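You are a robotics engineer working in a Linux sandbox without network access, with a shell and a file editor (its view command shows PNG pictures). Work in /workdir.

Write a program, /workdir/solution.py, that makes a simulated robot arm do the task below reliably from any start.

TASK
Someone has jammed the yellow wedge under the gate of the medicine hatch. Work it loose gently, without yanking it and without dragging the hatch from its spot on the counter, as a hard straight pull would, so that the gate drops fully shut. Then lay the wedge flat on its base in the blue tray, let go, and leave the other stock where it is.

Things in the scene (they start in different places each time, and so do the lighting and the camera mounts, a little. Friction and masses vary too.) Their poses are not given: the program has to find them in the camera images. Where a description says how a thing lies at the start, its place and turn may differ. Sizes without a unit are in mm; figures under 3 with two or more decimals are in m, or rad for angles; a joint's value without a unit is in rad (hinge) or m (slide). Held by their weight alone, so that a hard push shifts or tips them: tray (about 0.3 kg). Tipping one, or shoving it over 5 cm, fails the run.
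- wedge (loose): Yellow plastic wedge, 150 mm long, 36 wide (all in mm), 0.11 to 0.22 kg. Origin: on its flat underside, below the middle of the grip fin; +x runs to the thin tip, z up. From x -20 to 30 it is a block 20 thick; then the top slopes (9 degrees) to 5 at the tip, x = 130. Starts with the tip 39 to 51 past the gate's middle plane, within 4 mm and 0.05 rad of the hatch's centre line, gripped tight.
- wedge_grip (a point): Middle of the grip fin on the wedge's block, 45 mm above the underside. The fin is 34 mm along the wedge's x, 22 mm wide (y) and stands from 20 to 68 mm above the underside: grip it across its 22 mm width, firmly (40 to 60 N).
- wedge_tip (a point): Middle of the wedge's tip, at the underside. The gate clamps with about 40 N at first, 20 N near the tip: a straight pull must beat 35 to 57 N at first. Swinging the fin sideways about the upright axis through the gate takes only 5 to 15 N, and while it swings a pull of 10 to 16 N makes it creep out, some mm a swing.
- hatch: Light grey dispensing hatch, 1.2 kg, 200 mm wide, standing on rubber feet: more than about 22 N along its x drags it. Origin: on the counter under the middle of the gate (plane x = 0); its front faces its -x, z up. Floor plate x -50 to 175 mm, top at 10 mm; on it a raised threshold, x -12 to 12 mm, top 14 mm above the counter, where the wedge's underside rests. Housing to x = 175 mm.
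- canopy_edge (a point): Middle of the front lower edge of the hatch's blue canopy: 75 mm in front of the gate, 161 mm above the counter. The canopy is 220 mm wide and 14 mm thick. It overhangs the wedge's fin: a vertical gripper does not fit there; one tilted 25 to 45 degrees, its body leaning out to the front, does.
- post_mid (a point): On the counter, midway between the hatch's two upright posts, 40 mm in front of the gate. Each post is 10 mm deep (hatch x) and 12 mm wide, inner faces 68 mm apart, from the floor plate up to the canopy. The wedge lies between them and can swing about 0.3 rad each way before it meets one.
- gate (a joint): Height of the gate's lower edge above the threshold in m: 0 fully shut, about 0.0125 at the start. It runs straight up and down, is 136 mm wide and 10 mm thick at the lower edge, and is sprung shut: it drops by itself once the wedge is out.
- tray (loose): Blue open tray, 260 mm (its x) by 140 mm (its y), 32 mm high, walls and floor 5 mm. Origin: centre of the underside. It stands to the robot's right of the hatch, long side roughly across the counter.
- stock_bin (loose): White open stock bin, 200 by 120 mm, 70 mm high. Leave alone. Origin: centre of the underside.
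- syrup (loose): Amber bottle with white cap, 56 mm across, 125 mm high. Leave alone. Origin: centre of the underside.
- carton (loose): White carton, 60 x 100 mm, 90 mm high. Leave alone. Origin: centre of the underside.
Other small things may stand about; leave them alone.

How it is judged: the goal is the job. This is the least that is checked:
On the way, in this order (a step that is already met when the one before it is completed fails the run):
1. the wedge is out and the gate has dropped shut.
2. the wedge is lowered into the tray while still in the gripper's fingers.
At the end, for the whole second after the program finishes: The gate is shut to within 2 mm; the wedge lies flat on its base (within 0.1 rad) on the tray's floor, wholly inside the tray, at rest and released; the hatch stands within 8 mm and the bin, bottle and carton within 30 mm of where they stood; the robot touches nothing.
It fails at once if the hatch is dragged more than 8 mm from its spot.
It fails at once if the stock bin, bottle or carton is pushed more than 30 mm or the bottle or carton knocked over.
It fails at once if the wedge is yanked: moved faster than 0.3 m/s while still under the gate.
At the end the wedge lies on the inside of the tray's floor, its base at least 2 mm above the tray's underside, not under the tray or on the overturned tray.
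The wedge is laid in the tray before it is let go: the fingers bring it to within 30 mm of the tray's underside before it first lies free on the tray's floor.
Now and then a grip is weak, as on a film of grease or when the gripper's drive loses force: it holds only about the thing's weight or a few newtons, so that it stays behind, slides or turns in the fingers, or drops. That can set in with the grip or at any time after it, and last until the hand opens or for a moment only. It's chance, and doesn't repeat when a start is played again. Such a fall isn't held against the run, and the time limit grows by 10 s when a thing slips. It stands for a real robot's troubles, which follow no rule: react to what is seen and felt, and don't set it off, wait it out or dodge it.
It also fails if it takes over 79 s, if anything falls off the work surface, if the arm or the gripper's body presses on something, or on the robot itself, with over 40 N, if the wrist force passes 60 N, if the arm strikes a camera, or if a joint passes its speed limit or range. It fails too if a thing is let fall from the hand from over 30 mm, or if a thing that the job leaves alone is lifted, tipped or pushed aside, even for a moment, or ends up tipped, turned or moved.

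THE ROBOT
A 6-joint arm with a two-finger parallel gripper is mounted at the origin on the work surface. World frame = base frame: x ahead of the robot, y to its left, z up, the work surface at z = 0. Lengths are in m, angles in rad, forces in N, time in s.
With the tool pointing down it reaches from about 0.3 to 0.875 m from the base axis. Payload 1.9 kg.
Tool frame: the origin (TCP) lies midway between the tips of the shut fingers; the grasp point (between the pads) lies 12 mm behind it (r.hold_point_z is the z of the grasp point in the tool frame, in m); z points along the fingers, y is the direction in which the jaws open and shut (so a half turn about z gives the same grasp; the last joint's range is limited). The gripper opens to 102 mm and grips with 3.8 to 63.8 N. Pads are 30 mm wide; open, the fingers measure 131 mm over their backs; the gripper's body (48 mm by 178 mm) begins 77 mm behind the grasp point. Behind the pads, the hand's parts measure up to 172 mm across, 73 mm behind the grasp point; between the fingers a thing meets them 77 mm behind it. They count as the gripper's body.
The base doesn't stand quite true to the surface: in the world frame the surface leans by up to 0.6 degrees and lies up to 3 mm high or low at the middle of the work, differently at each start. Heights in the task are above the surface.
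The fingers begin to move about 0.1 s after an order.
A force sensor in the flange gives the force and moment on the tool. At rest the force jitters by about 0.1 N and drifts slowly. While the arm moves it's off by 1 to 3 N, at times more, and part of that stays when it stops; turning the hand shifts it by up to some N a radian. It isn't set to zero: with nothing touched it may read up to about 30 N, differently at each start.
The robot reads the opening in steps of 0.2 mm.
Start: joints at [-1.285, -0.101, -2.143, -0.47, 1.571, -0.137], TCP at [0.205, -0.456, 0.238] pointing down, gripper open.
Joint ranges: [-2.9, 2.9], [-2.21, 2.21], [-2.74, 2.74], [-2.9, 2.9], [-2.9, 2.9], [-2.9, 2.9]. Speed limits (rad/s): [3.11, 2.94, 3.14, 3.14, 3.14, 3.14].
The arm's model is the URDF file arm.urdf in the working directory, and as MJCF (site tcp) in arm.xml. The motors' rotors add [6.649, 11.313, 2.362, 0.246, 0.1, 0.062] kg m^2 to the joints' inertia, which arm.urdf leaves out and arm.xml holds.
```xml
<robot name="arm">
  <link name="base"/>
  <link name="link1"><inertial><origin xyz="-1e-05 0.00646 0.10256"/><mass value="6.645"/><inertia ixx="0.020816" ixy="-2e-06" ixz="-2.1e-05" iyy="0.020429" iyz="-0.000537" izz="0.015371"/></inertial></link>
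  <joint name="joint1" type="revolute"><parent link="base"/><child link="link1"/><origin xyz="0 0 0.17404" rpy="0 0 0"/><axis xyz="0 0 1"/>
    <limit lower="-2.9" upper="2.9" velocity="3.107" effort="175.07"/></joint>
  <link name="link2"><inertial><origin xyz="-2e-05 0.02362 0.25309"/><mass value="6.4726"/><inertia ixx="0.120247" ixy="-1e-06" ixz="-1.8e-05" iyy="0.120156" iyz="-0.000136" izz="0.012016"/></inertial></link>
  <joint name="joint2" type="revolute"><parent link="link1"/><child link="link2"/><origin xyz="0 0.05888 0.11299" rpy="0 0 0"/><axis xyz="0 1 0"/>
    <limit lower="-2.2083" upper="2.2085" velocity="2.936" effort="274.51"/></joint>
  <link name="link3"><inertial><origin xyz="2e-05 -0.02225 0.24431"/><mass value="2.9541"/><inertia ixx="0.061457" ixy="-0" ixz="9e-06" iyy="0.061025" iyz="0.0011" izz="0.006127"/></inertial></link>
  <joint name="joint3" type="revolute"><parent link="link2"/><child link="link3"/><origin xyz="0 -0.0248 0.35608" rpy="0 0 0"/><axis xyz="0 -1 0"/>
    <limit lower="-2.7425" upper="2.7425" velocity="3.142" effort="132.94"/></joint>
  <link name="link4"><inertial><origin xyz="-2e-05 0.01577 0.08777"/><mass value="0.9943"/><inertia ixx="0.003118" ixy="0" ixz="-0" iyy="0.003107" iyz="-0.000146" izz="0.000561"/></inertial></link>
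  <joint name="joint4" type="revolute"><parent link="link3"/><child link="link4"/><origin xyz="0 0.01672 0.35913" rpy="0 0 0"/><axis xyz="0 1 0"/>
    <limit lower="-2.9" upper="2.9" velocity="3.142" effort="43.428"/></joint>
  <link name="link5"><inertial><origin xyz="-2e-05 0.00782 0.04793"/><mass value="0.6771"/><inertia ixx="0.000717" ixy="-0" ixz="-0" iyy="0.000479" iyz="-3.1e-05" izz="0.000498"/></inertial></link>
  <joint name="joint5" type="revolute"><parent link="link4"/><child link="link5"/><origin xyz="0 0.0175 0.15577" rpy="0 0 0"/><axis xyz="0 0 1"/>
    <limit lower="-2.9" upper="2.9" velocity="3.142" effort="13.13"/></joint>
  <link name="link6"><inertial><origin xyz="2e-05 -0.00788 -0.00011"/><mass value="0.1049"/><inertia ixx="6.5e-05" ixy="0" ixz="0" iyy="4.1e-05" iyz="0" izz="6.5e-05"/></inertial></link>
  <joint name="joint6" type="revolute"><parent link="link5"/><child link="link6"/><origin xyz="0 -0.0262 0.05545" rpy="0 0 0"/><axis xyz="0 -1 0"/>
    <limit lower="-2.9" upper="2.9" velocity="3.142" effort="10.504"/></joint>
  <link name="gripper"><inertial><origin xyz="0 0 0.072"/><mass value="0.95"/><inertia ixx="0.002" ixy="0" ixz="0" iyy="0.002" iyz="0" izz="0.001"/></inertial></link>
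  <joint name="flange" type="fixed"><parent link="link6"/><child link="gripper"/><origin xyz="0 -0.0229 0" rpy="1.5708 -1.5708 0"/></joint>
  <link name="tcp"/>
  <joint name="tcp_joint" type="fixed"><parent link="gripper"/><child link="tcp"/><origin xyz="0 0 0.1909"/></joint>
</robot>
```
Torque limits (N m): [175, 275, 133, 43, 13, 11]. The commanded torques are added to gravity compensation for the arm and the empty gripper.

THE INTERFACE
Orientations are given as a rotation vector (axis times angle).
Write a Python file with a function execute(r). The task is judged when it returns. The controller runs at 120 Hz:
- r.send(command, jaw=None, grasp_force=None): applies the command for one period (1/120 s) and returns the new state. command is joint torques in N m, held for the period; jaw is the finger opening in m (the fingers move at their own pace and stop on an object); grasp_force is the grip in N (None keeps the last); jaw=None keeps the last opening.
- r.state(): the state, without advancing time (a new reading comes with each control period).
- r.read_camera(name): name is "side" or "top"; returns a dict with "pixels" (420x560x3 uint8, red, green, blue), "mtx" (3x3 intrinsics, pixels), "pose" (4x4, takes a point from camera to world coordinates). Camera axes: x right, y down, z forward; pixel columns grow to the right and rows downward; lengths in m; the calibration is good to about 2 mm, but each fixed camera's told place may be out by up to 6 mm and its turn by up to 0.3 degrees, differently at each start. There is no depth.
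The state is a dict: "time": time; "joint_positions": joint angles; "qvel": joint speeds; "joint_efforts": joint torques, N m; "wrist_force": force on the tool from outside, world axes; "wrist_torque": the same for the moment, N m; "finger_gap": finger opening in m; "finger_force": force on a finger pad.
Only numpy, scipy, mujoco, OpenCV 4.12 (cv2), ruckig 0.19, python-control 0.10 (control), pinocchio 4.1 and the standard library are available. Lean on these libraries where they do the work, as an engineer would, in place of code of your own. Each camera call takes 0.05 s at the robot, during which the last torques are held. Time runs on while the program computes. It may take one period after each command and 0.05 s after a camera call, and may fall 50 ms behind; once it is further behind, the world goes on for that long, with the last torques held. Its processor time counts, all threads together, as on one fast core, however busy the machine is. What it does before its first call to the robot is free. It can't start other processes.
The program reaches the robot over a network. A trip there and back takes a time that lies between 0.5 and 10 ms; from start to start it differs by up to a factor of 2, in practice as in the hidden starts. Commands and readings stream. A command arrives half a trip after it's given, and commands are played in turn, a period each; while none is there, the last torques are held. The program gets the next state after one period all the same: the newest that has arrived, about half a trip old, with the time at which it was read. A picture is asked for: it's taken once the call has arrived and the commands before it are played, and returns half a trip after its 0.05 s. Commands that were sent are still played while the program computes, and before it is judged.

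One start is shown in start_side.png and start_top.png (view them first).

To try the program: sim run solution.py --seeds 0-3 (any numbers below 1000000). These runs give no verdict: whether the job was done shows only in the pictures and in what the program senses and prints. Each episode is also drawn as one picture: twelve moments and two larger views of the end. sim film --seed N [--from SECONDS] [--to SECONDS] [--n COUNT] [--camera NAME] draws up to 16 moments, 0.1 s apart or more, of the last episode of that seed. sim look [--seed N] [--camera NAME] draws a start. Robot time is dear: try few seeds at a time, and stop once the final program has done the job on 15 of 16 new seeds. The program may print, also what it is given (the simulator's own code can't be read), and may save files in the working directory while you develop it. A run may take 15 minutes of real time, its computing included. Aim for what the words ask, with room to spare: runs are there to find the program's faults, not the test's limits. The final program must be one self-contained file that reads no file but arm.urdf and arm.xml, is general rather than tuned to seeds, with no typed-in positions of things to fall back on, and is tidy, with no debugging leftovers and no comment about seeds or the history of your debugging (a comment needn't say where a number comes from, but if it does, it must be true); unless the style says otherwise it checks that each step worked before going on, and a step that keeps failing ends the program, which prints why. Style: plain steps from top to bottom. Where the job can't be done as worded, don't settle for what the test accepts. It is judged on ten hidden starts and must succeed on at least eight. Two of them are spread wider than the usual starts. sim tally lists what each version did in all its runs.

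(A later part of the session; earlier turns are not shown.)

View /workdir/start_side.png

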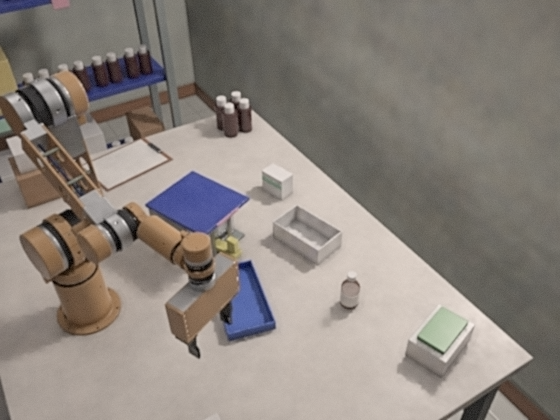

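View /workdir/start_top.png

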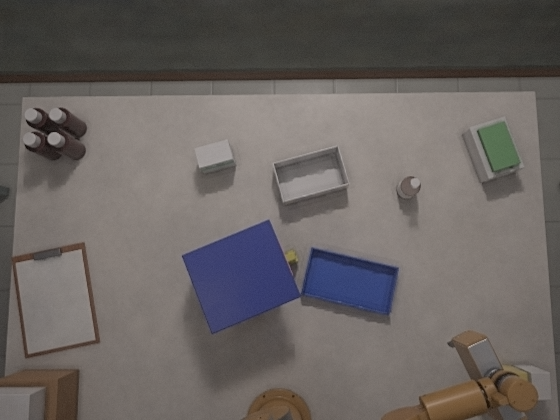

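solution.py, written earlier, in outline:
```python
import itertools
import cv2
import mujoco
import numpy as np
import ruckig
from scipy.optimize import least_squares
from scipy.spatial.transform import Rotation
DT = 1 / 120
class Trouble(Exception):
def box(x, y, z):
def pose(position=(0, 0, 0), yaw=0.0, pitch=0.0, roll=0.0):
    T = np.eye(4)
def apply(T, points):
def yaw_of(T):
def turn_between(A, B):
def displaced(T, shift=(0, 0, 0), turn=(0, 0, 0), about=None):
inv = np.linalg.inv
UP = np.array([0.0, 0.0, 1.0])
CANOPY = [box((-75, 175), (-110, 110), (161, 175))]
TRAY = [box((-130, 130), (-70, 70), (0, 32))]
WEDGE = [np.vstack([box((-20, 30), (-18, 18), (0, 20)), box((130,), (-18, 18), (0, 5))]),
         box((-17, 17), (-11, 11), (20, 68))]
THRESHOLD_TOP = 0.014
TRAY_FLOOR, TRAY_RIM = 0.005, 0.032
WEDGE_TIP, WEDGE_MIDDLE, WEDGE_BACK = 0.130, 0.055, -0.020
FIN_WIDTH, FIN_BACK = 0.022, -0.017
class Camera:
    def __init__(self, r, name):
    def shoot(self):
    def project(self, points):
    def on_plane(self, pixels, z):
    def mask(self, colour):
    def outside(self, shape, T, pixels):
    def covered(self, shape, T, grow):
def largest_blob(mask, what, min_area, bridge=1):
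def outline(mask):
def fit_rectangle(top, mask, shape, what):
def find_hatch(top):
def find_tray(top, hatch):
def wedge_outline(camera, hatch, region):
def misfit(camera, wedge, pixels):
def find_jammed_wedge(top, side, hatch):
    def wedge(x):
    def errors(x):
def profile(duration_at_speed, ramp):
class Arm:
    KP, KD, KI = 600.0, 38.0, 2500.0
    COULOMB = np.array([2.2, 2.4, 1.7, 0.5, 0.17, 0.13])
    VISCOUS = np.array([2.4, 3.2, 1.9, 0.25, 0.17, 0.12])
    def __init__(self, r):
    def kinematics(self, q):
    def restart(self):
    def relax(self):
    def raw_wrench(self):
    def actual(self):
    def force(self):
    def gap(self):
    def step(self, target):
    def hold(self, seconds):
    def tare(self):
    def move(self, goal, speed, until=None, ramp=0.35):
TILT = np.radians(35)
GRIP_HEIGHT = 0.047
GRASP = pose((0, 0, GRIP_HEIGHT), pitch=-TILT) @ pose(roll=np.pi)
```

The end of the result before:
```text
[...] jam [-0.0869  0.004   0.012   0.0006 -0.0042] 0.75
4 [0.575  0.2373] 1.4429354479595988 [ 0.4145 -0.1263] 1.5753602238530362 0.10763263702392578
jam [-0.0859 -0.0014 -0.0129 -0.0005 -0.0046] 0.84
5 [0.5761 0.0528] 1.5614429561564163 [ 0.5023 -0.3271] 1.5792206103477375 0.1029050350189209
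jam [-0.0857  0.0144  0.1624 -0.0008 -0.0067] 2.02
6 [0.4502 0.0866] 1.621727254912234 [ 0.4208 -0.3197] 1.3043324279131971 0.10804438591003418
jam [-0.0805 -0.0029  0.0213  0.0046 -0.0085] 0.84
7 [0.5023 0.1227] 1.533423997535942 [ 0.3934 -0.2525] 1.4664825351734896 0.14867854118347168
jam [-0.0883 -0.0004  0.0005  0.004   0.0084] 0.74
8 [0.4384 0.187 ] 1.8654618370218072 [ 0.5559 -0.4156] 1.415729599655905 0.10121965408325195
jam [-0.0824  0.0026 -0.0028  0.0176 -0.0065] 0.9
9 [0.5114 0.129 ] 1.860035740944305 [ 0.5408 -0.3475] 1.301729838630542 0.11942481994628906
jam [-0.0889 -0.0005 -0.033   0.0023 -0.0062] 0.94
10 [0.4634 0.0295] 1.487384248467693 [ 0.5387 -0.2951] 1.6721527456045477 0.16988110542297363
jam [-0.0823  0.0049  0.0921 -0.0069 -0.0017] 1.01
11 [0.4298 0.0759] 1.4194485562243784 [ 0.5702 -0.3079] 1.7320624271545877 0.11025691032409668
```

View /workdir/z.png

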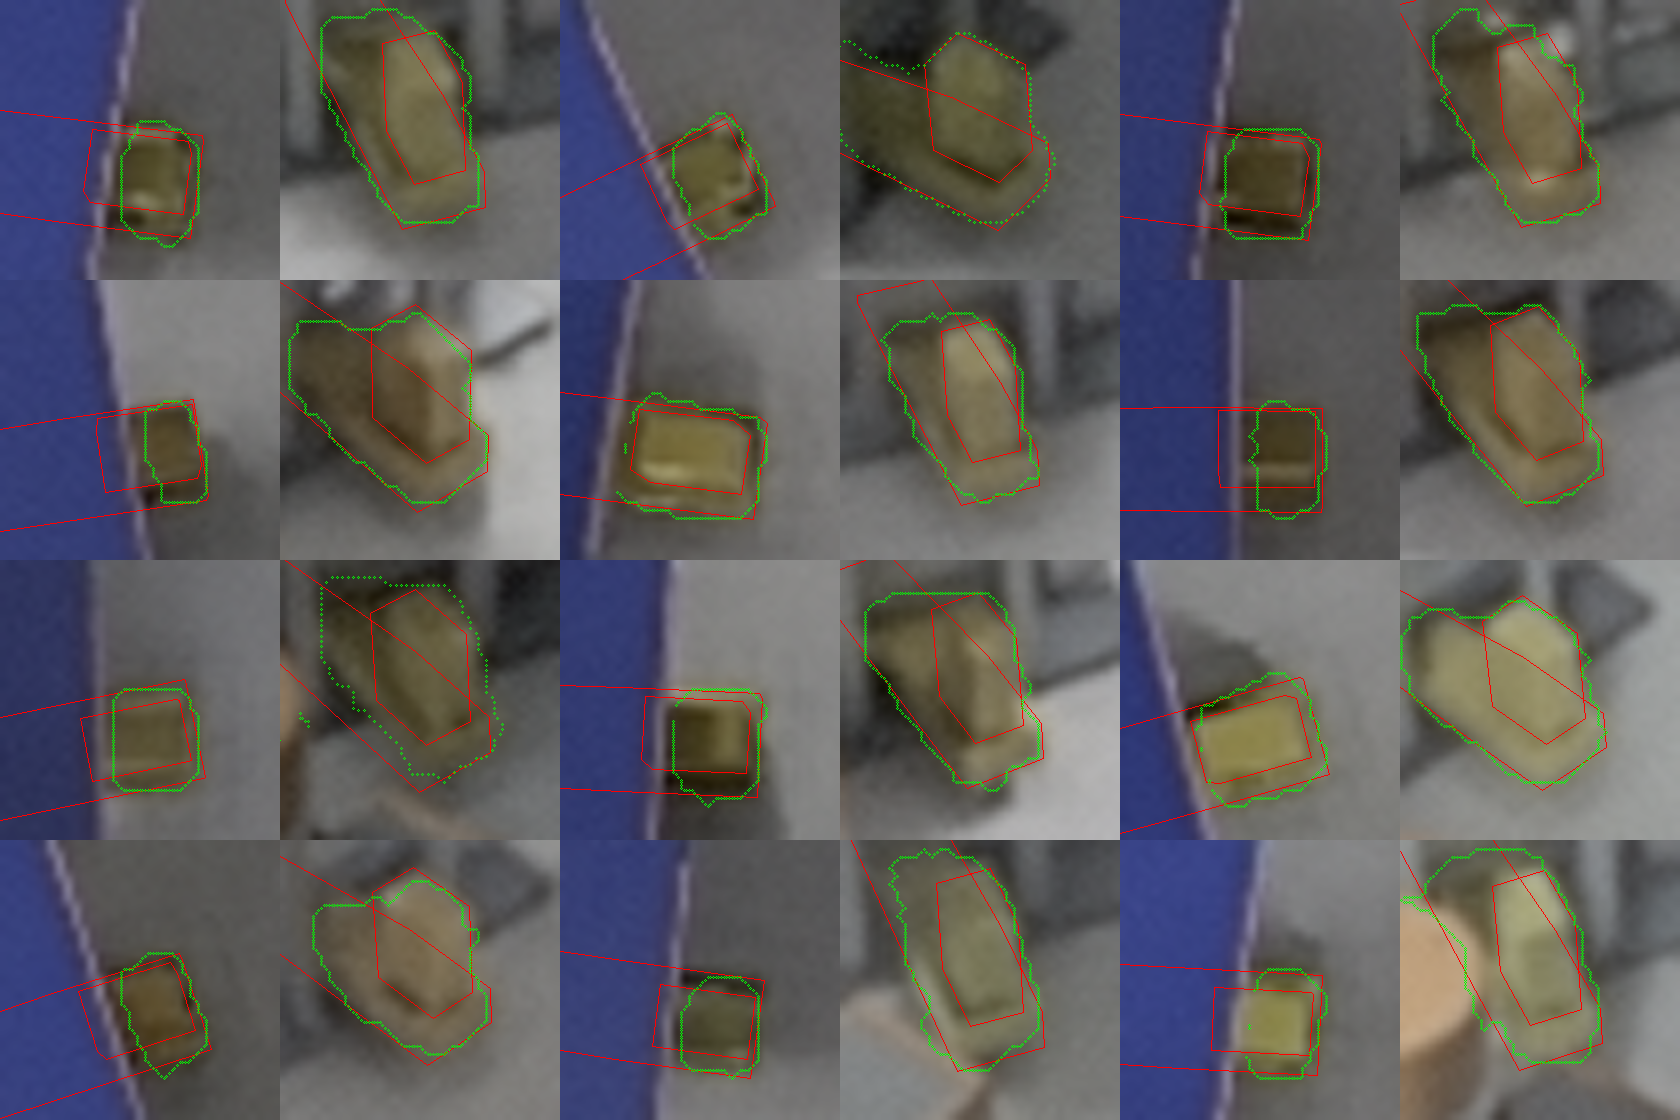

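```bash
cd /workdir; cat solution.py wrap.txt > dev.py; sim run dev.py --seeds 0
```

```text
seed 0: ran (22.09 s, 0.11 s of it while the program computed)
  peaks (forces smoothed over 0.04 s; joint_speed as a share of its limit): {'wrist_N': 14.52, 'joint_speed': 0.39}
  printed:
    jam [-0.0818  0.003   0.0357  0.0083  0.001 ] 0.96
    t 1.1917
    True
    touch -0.0009235332567440048 5.1917 [-0.832 -2.828  0.068 -0.266  0.067  0.026]
    grip 0.002988855846842031 0.021888 8.1333 [-3.921 -3.583  2.226 -0.276  0.868  0.69 ]
    out 11.9833
    True -0.0013599179279860443
    hatch moved [-0.49646614 -0.12722246] 0.003719948972459822
    log 7e24e5
seed 0 drawn, picture: /workdir/pics/film_14_0.png
1 run
```

View /workdir/pics/film_14_0.png

```bash
cd /workdir; cat > pl.py <<'E'
import pickle,sys,numpy as np,matplotlib; matplotlib.use('Agg'); import matplotlib.pyplot as P
d=pickle.load(open(f'data/r_{sys.argv[1]}.pkl','rb')); e=np.array(d['extra']); L=d['log']; g=lambda k:np.array([l[k] for l in L])
f,a=P.subplots(5,2,figsize=(18,12)); a=a.T.ravel(); t=e[:,0]
a[0].plot(t,e[:,1]*1e3); a[0].set_title('depth'); a[1].plot(t,e[:,2]*1e3,t,e[:,3]*10,t,e[:,4]*1e3-14); a[1].set_title('offset yaw z')
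a[2].plot(t,e[:,5:8]); a[2].set_title('f'); a[3].plot(t,e[:,8:11]); a[3].set_title('m'); a[4].plot(t,e[:,13:16]*1e3); a[4].set_title('track')
T=g('time'); a[5].plot(T,g('wrist_force')-g('wrist_force')[0]); a[6].plot(T,g('wrist_torque')-g('wrist_torque')[0]); a[7].plot(T,g('finger_gap')*1e3,T,g('finger_force')); a[8].plot(T,g('joint_positions')); a[9].plot(T,g('qvel'))
for x in a: x.grid()
P.tight_layout(); P.savefig('z.png',dpi=95)
E
python pl.py 7e24e5
```

View /workdir/z.png

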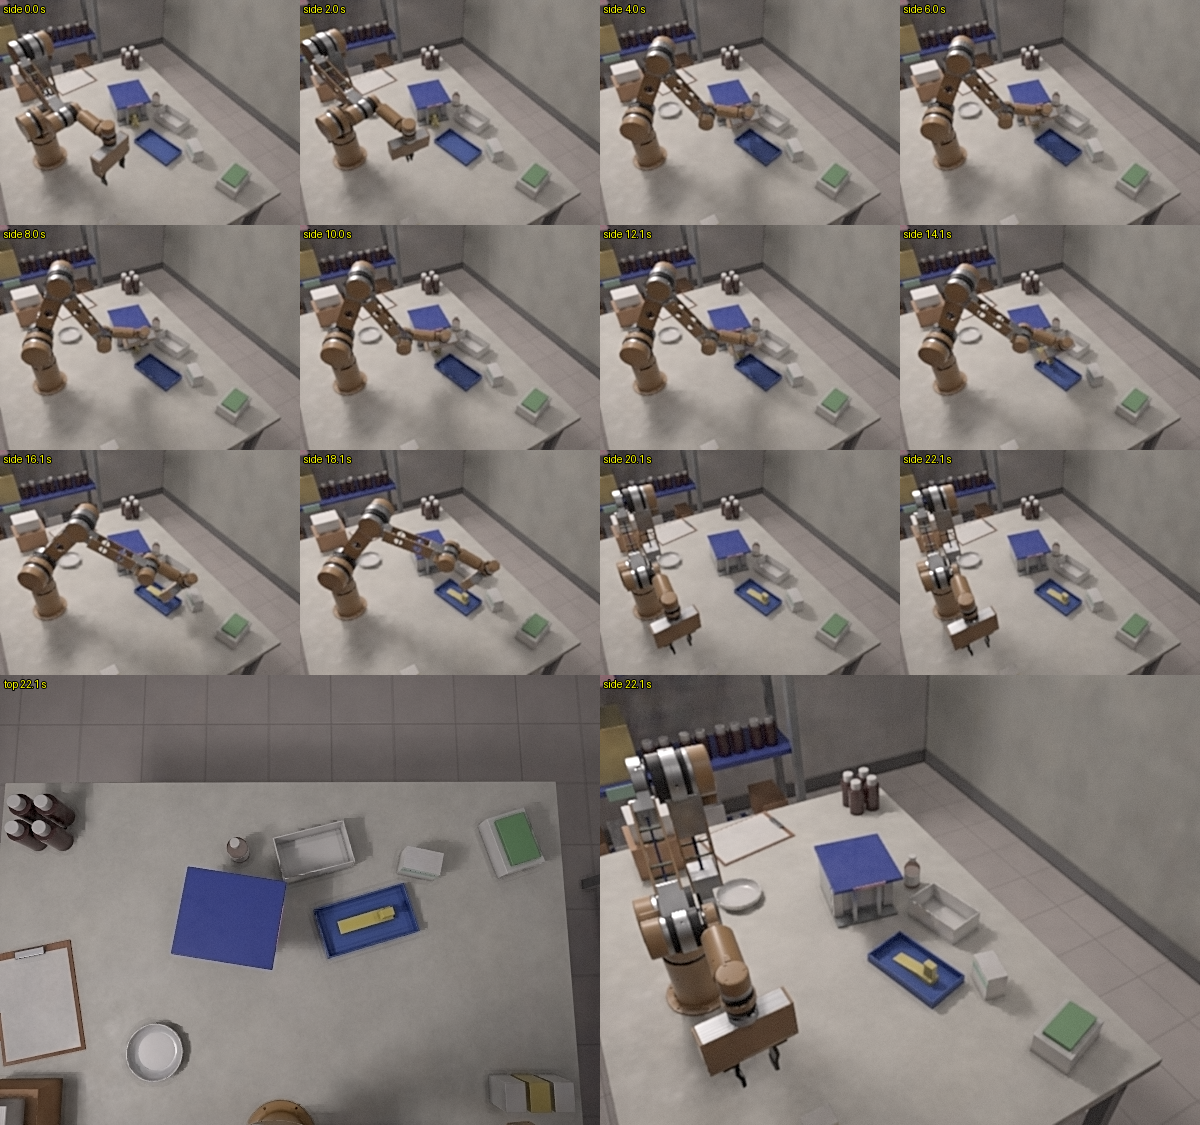

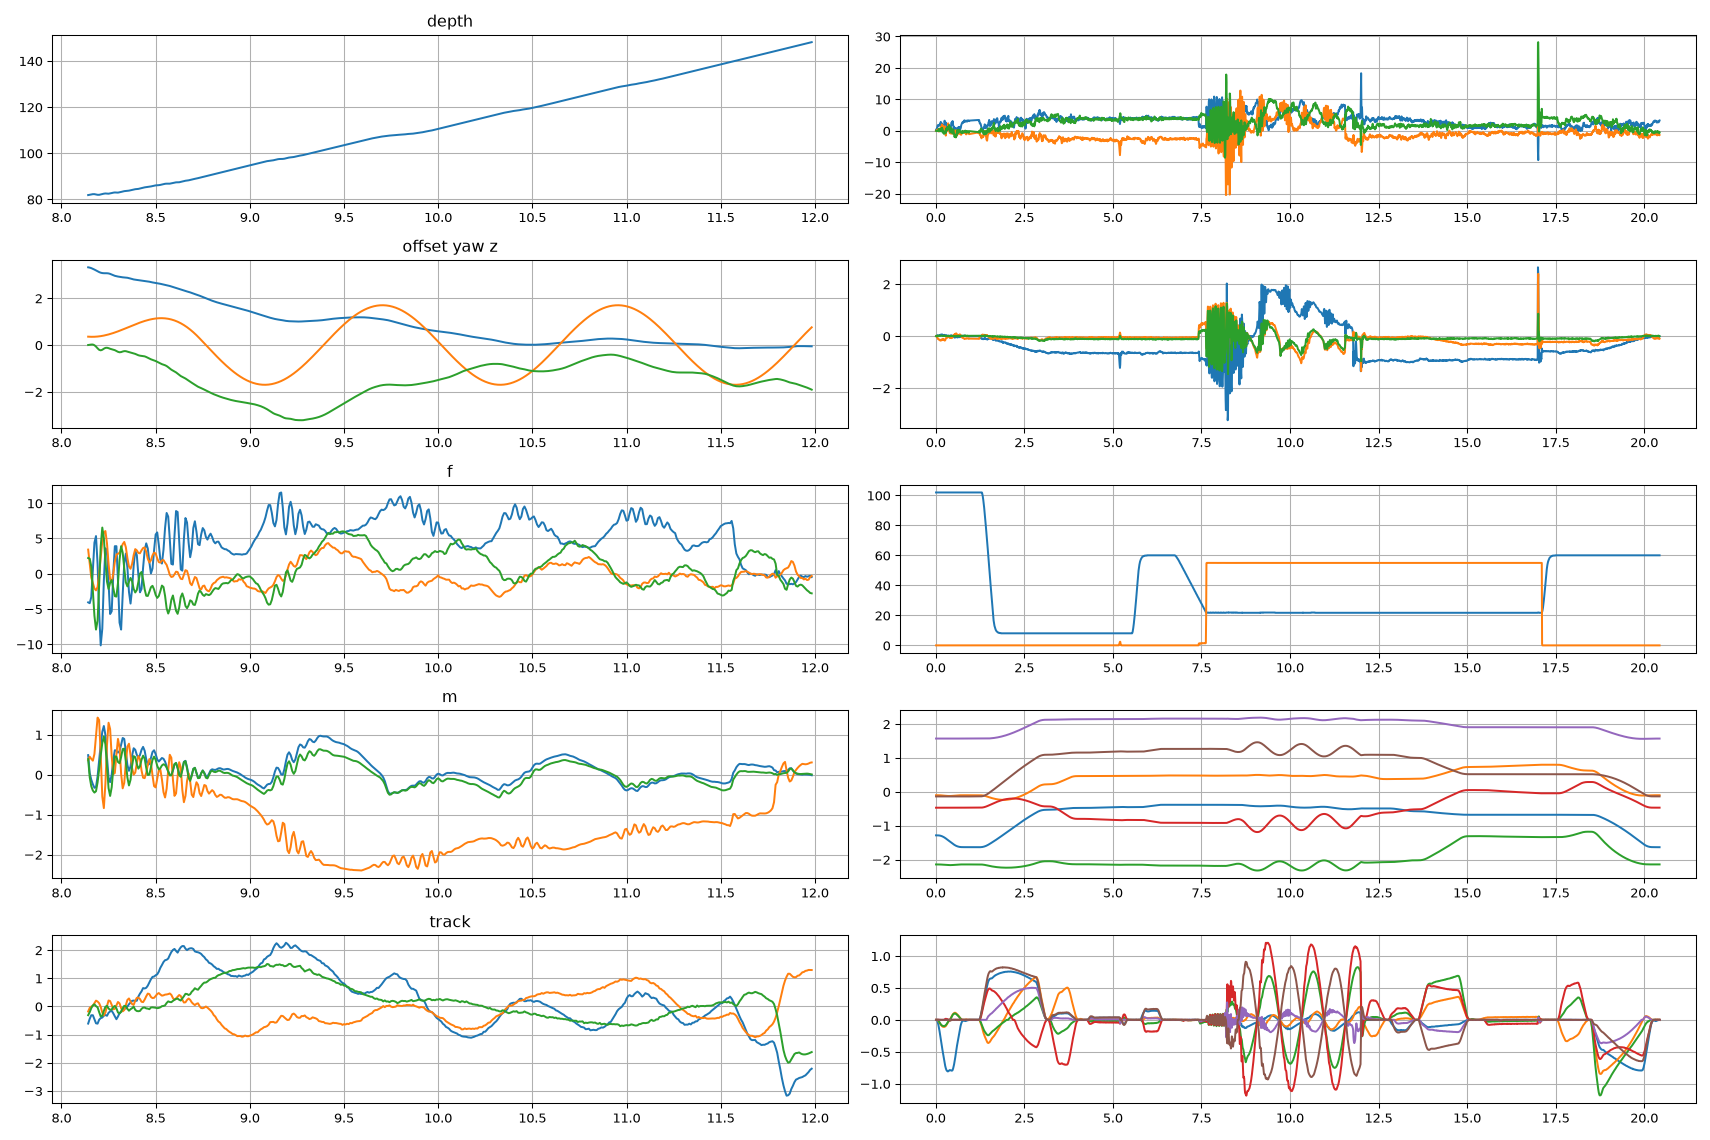

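```bash
cd /workdir; mkdir -p looks; time (for s in $(seq 12 131); do p=$(sim look --seed $s --camera top | awk '{print $2}'); mv $p looks/$s.png; done)
cat > t4.py <<'E'
from solution import *
import pickle
d=pickle.load(open('data/s4.pkl','rb'))['top'][0]
class R:
    def read_camera(s,n): return dict(d,pixels=s.im)
ims=[];out=[]
for i in range(12,132):
    r=R(); r.im=cv2.imread(f'looks/{i}.png')[...,::-1]; top=Camera(r,'top'); top.shoot()
    try: h=find_hatch(top); tr=find_tray(top,h)
    except Trouble as e: print(i,e); continue
    c=apply(inv(h)@tr,box((-130,130),(-70,70),(0,)))[[0,1,3,2,0]]
    p=np.vstack([np.linspace(a,b,100) for a,b in zip(c,c[1:])]); p=p[abs(p[:,1])<.045]
    out.append((i,*h[:2,3],yaw_of(h)-np.pi/2,*tr[:2,3],yaw_of(tr)-np.pi/2,-p[:,0].max() if len(p) else 1))
    im=r.im[...,::-1].copy()
    cv2.polylines(im,[top.project(apply(h,box((-215,-75),(-45,45),(60,))[[0,1,3,2]])).astype(np.int32)],True,(0,0,255))
    im=im[125:305,230:450].copy(); cv2.putText(im,str(i),(2,175),0,.5,(0,255,255)); ims.append(im)
o=np.array(out); np.set_printoptions(precision=3,suppress=True); print(o.min(0),o.max(0)); print(o[np.argsort(o[:,-1])[:10]])
ims+=[ims[0]*0]*(128-len(ims))
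for k in range(2): cv2.imwrite(f'm{k+1}.png',np.vstack([np.hstack(ims[64*k+8*j:64*k+8*j+8]) for j in range(8)]))
E
python t4.py
```

View /workdir/m1.png

View /workdir/m2.png

```text
42 the blue patch taken for the canopy has the wrong shape
59 the blue patch taken for the canopy has the wrong shape
94 the blue patch taken for the canopy has the wrong shape
95 the blue patch taken for the canopy has the wrong shape
108 the blue patch taken for the canopy has the wrong shape
114 the blue patch taken for the canopy has the wrong shape
[12.     0.389 -0.046 -0.163  0.332 -0.442 -0.252  0.135] [131.      0.656   0.349   0.45    0.647  -0.118   0.413   1.   ]
[[ 96.      0.402   0.129   0.128   0.404  -0.149  -0.178   0.135]
 [ 43.      0.527  -0.026   0.331   0.486  -0.308  -0.124   0.15 ]
 [ 62.      0.485   0.098   0.034   0.503  -0.193  -0.114   0.153]
 [126.      0.52    0.168   0.436   0.503  -0.118  -0.179   0.159]
 [103.      0.518   0.07    0.368   0.488  -0.232   0.043   0.165]
 [ 25.      0.536  -0.046   0.086   0.581  -0.346  -0.006   0.167]
 [113.      0.493  -0.011   0.201   0.528  -0.319  -0.072   0.169]
 [ 45.      0.573   0.057   0.32    0.547  -0.262   0.213   0.172]
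 [128.      0.596   0.026   0.081   0.59   -0.292   0.28    0.175]
 [110.      0.469   0.016   0.138   0.423  -0.306  -0.216   0.19 ]]

real	3m13.569s
user	0m4.729s
sys	0m1.177s
```

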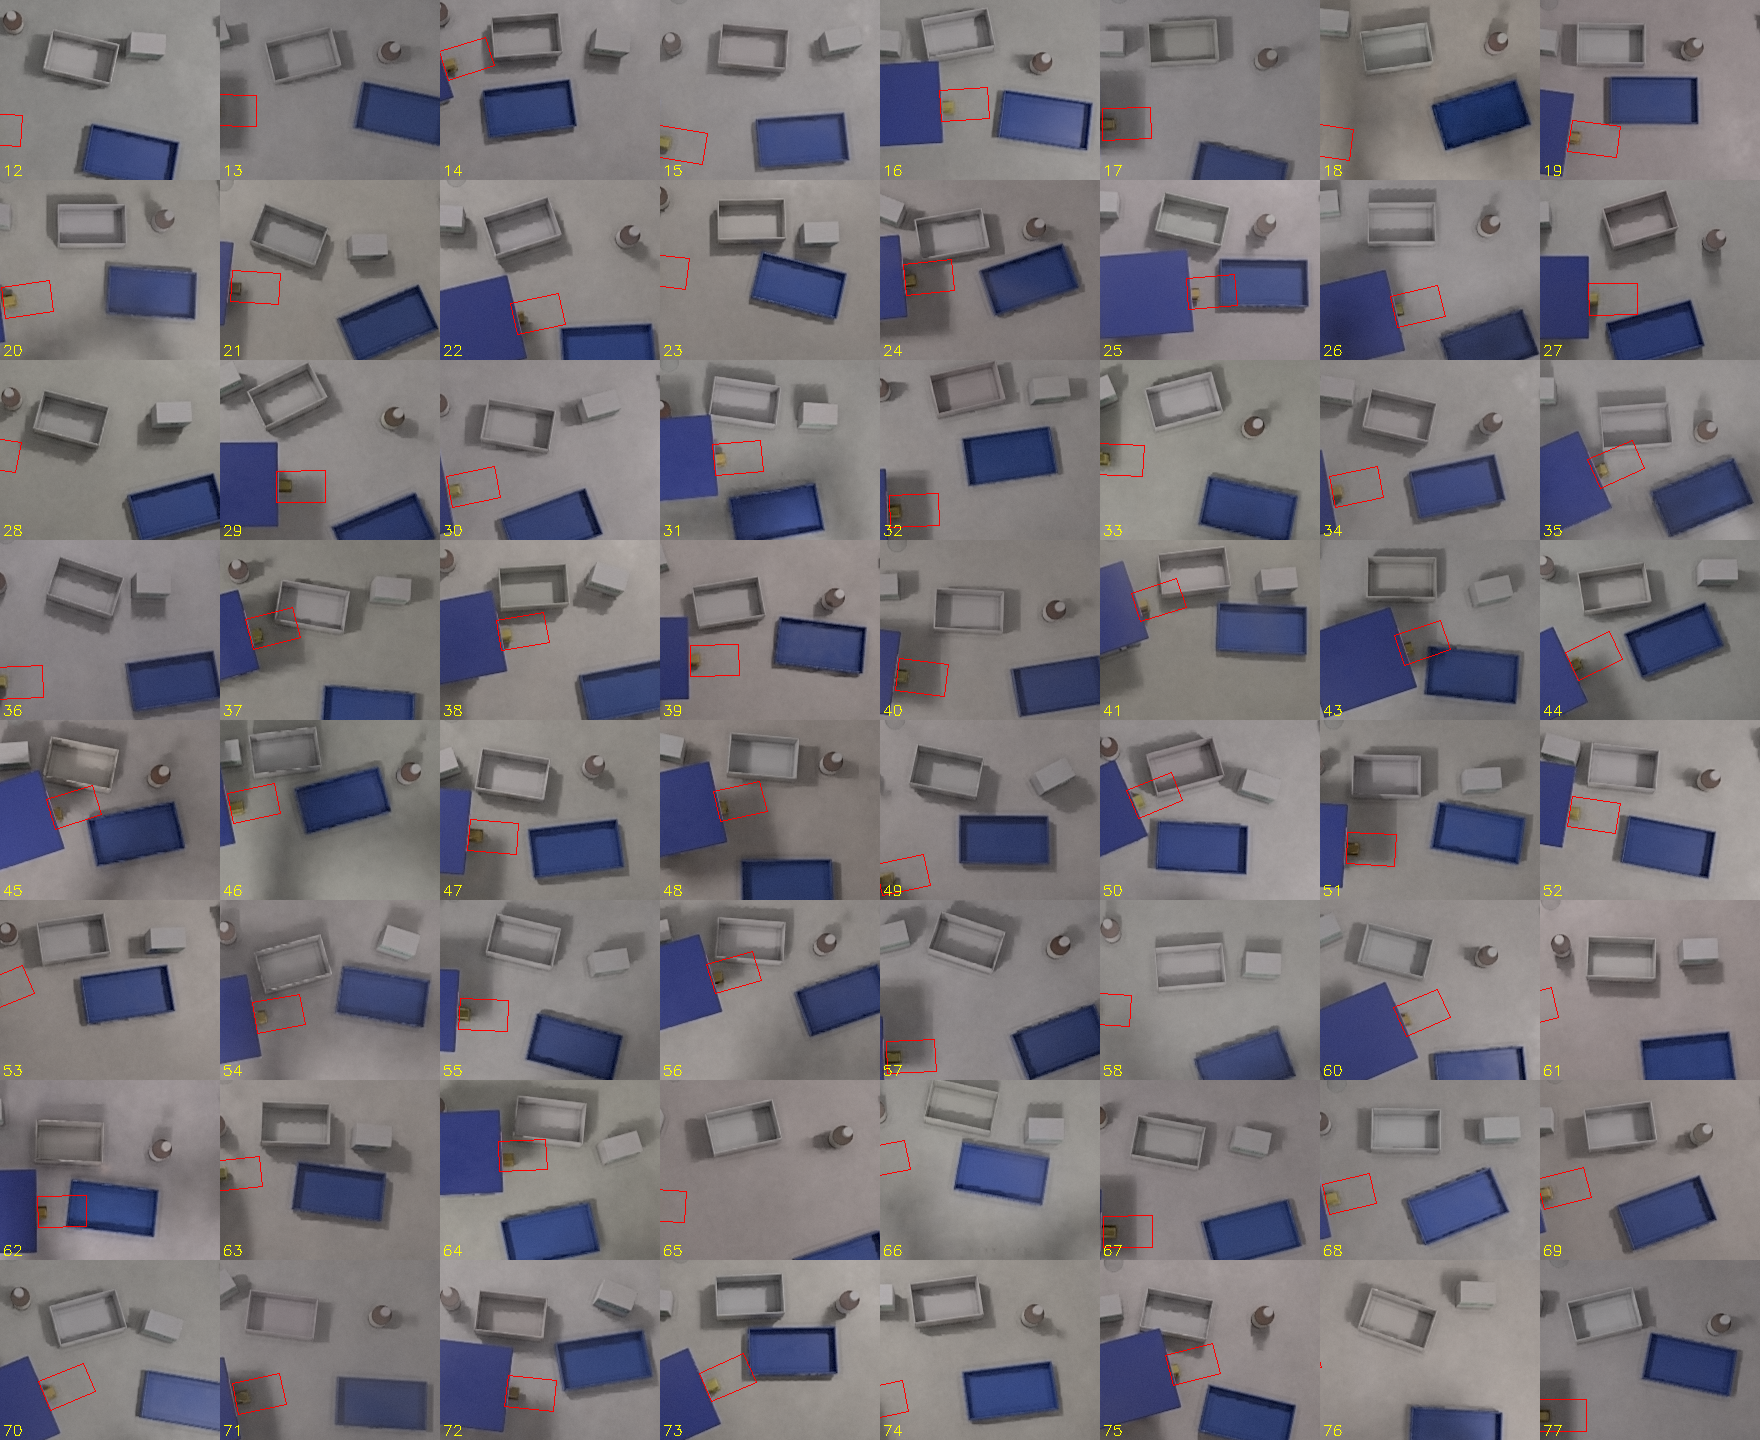

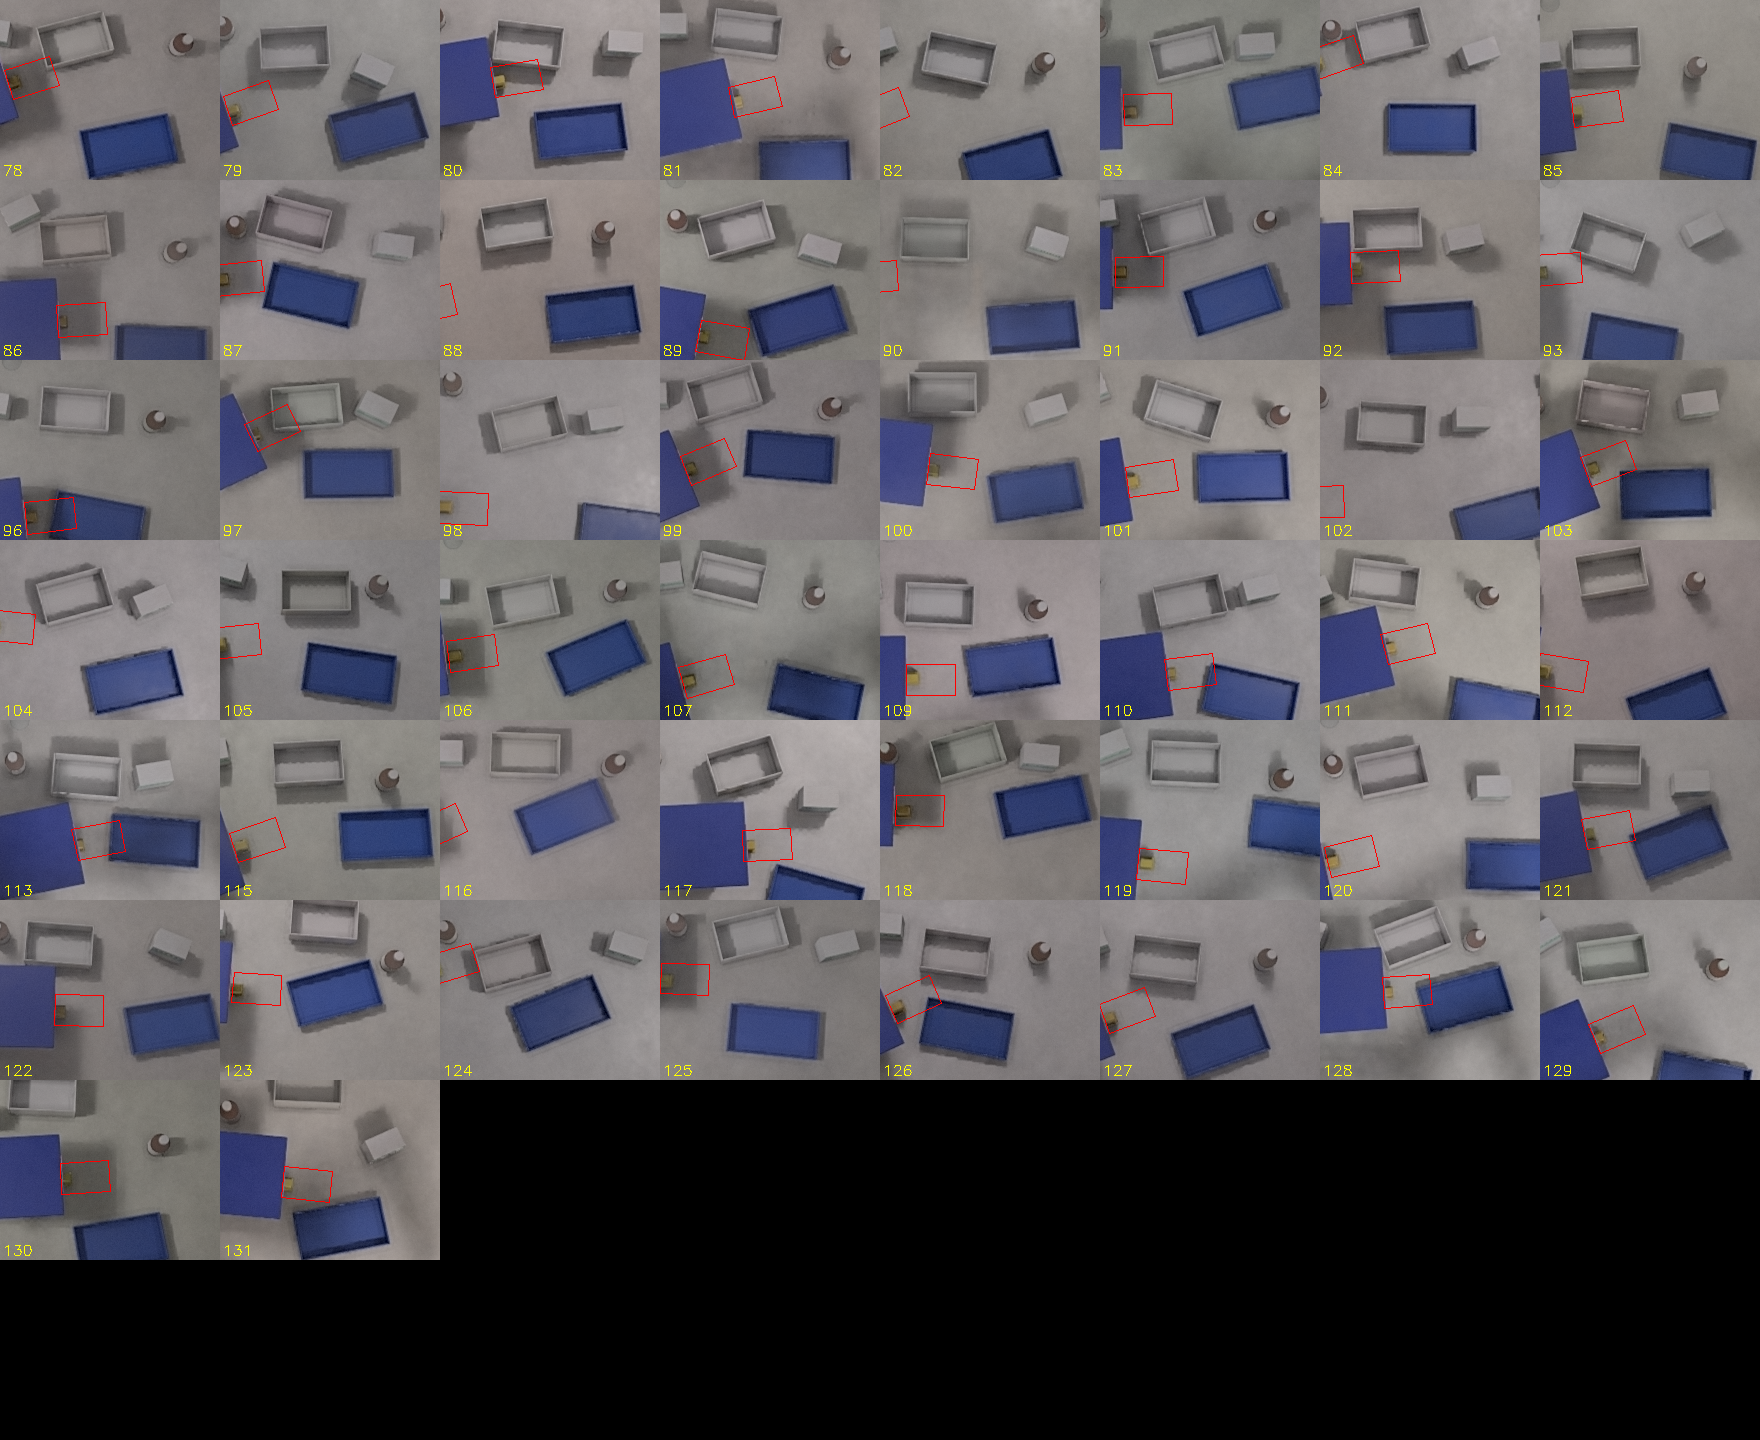

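```bash
cd /workdir; cat > t5.py <<'E'
from solution import *
import pickle
d=pickle.load(open('data/s4.pkl','rb'))['top'][0]
class R:
    def read_camera(s,n): return dict(d,pixels=s.im)
ims=[]
for i in (42,59,94,95,108,114):
    r=R(); r.im=cv2.imread(f'looks/{i}.png')[...,::-1]; top=Camera(r,'top'); top.shoot()
    im=r.im[...,::-1].copy(); cv2.drawContours(im,cv2.findContours(top.mask('blue'),1,1)[0],-1,(0,255,0)); ims.append(im)
cv2.imwrite('z.png',np.vstack([np.hstack(ims[:3]),np.hstack(ims[3:])]))
E
python t5.py
```

View /workdir/z.png

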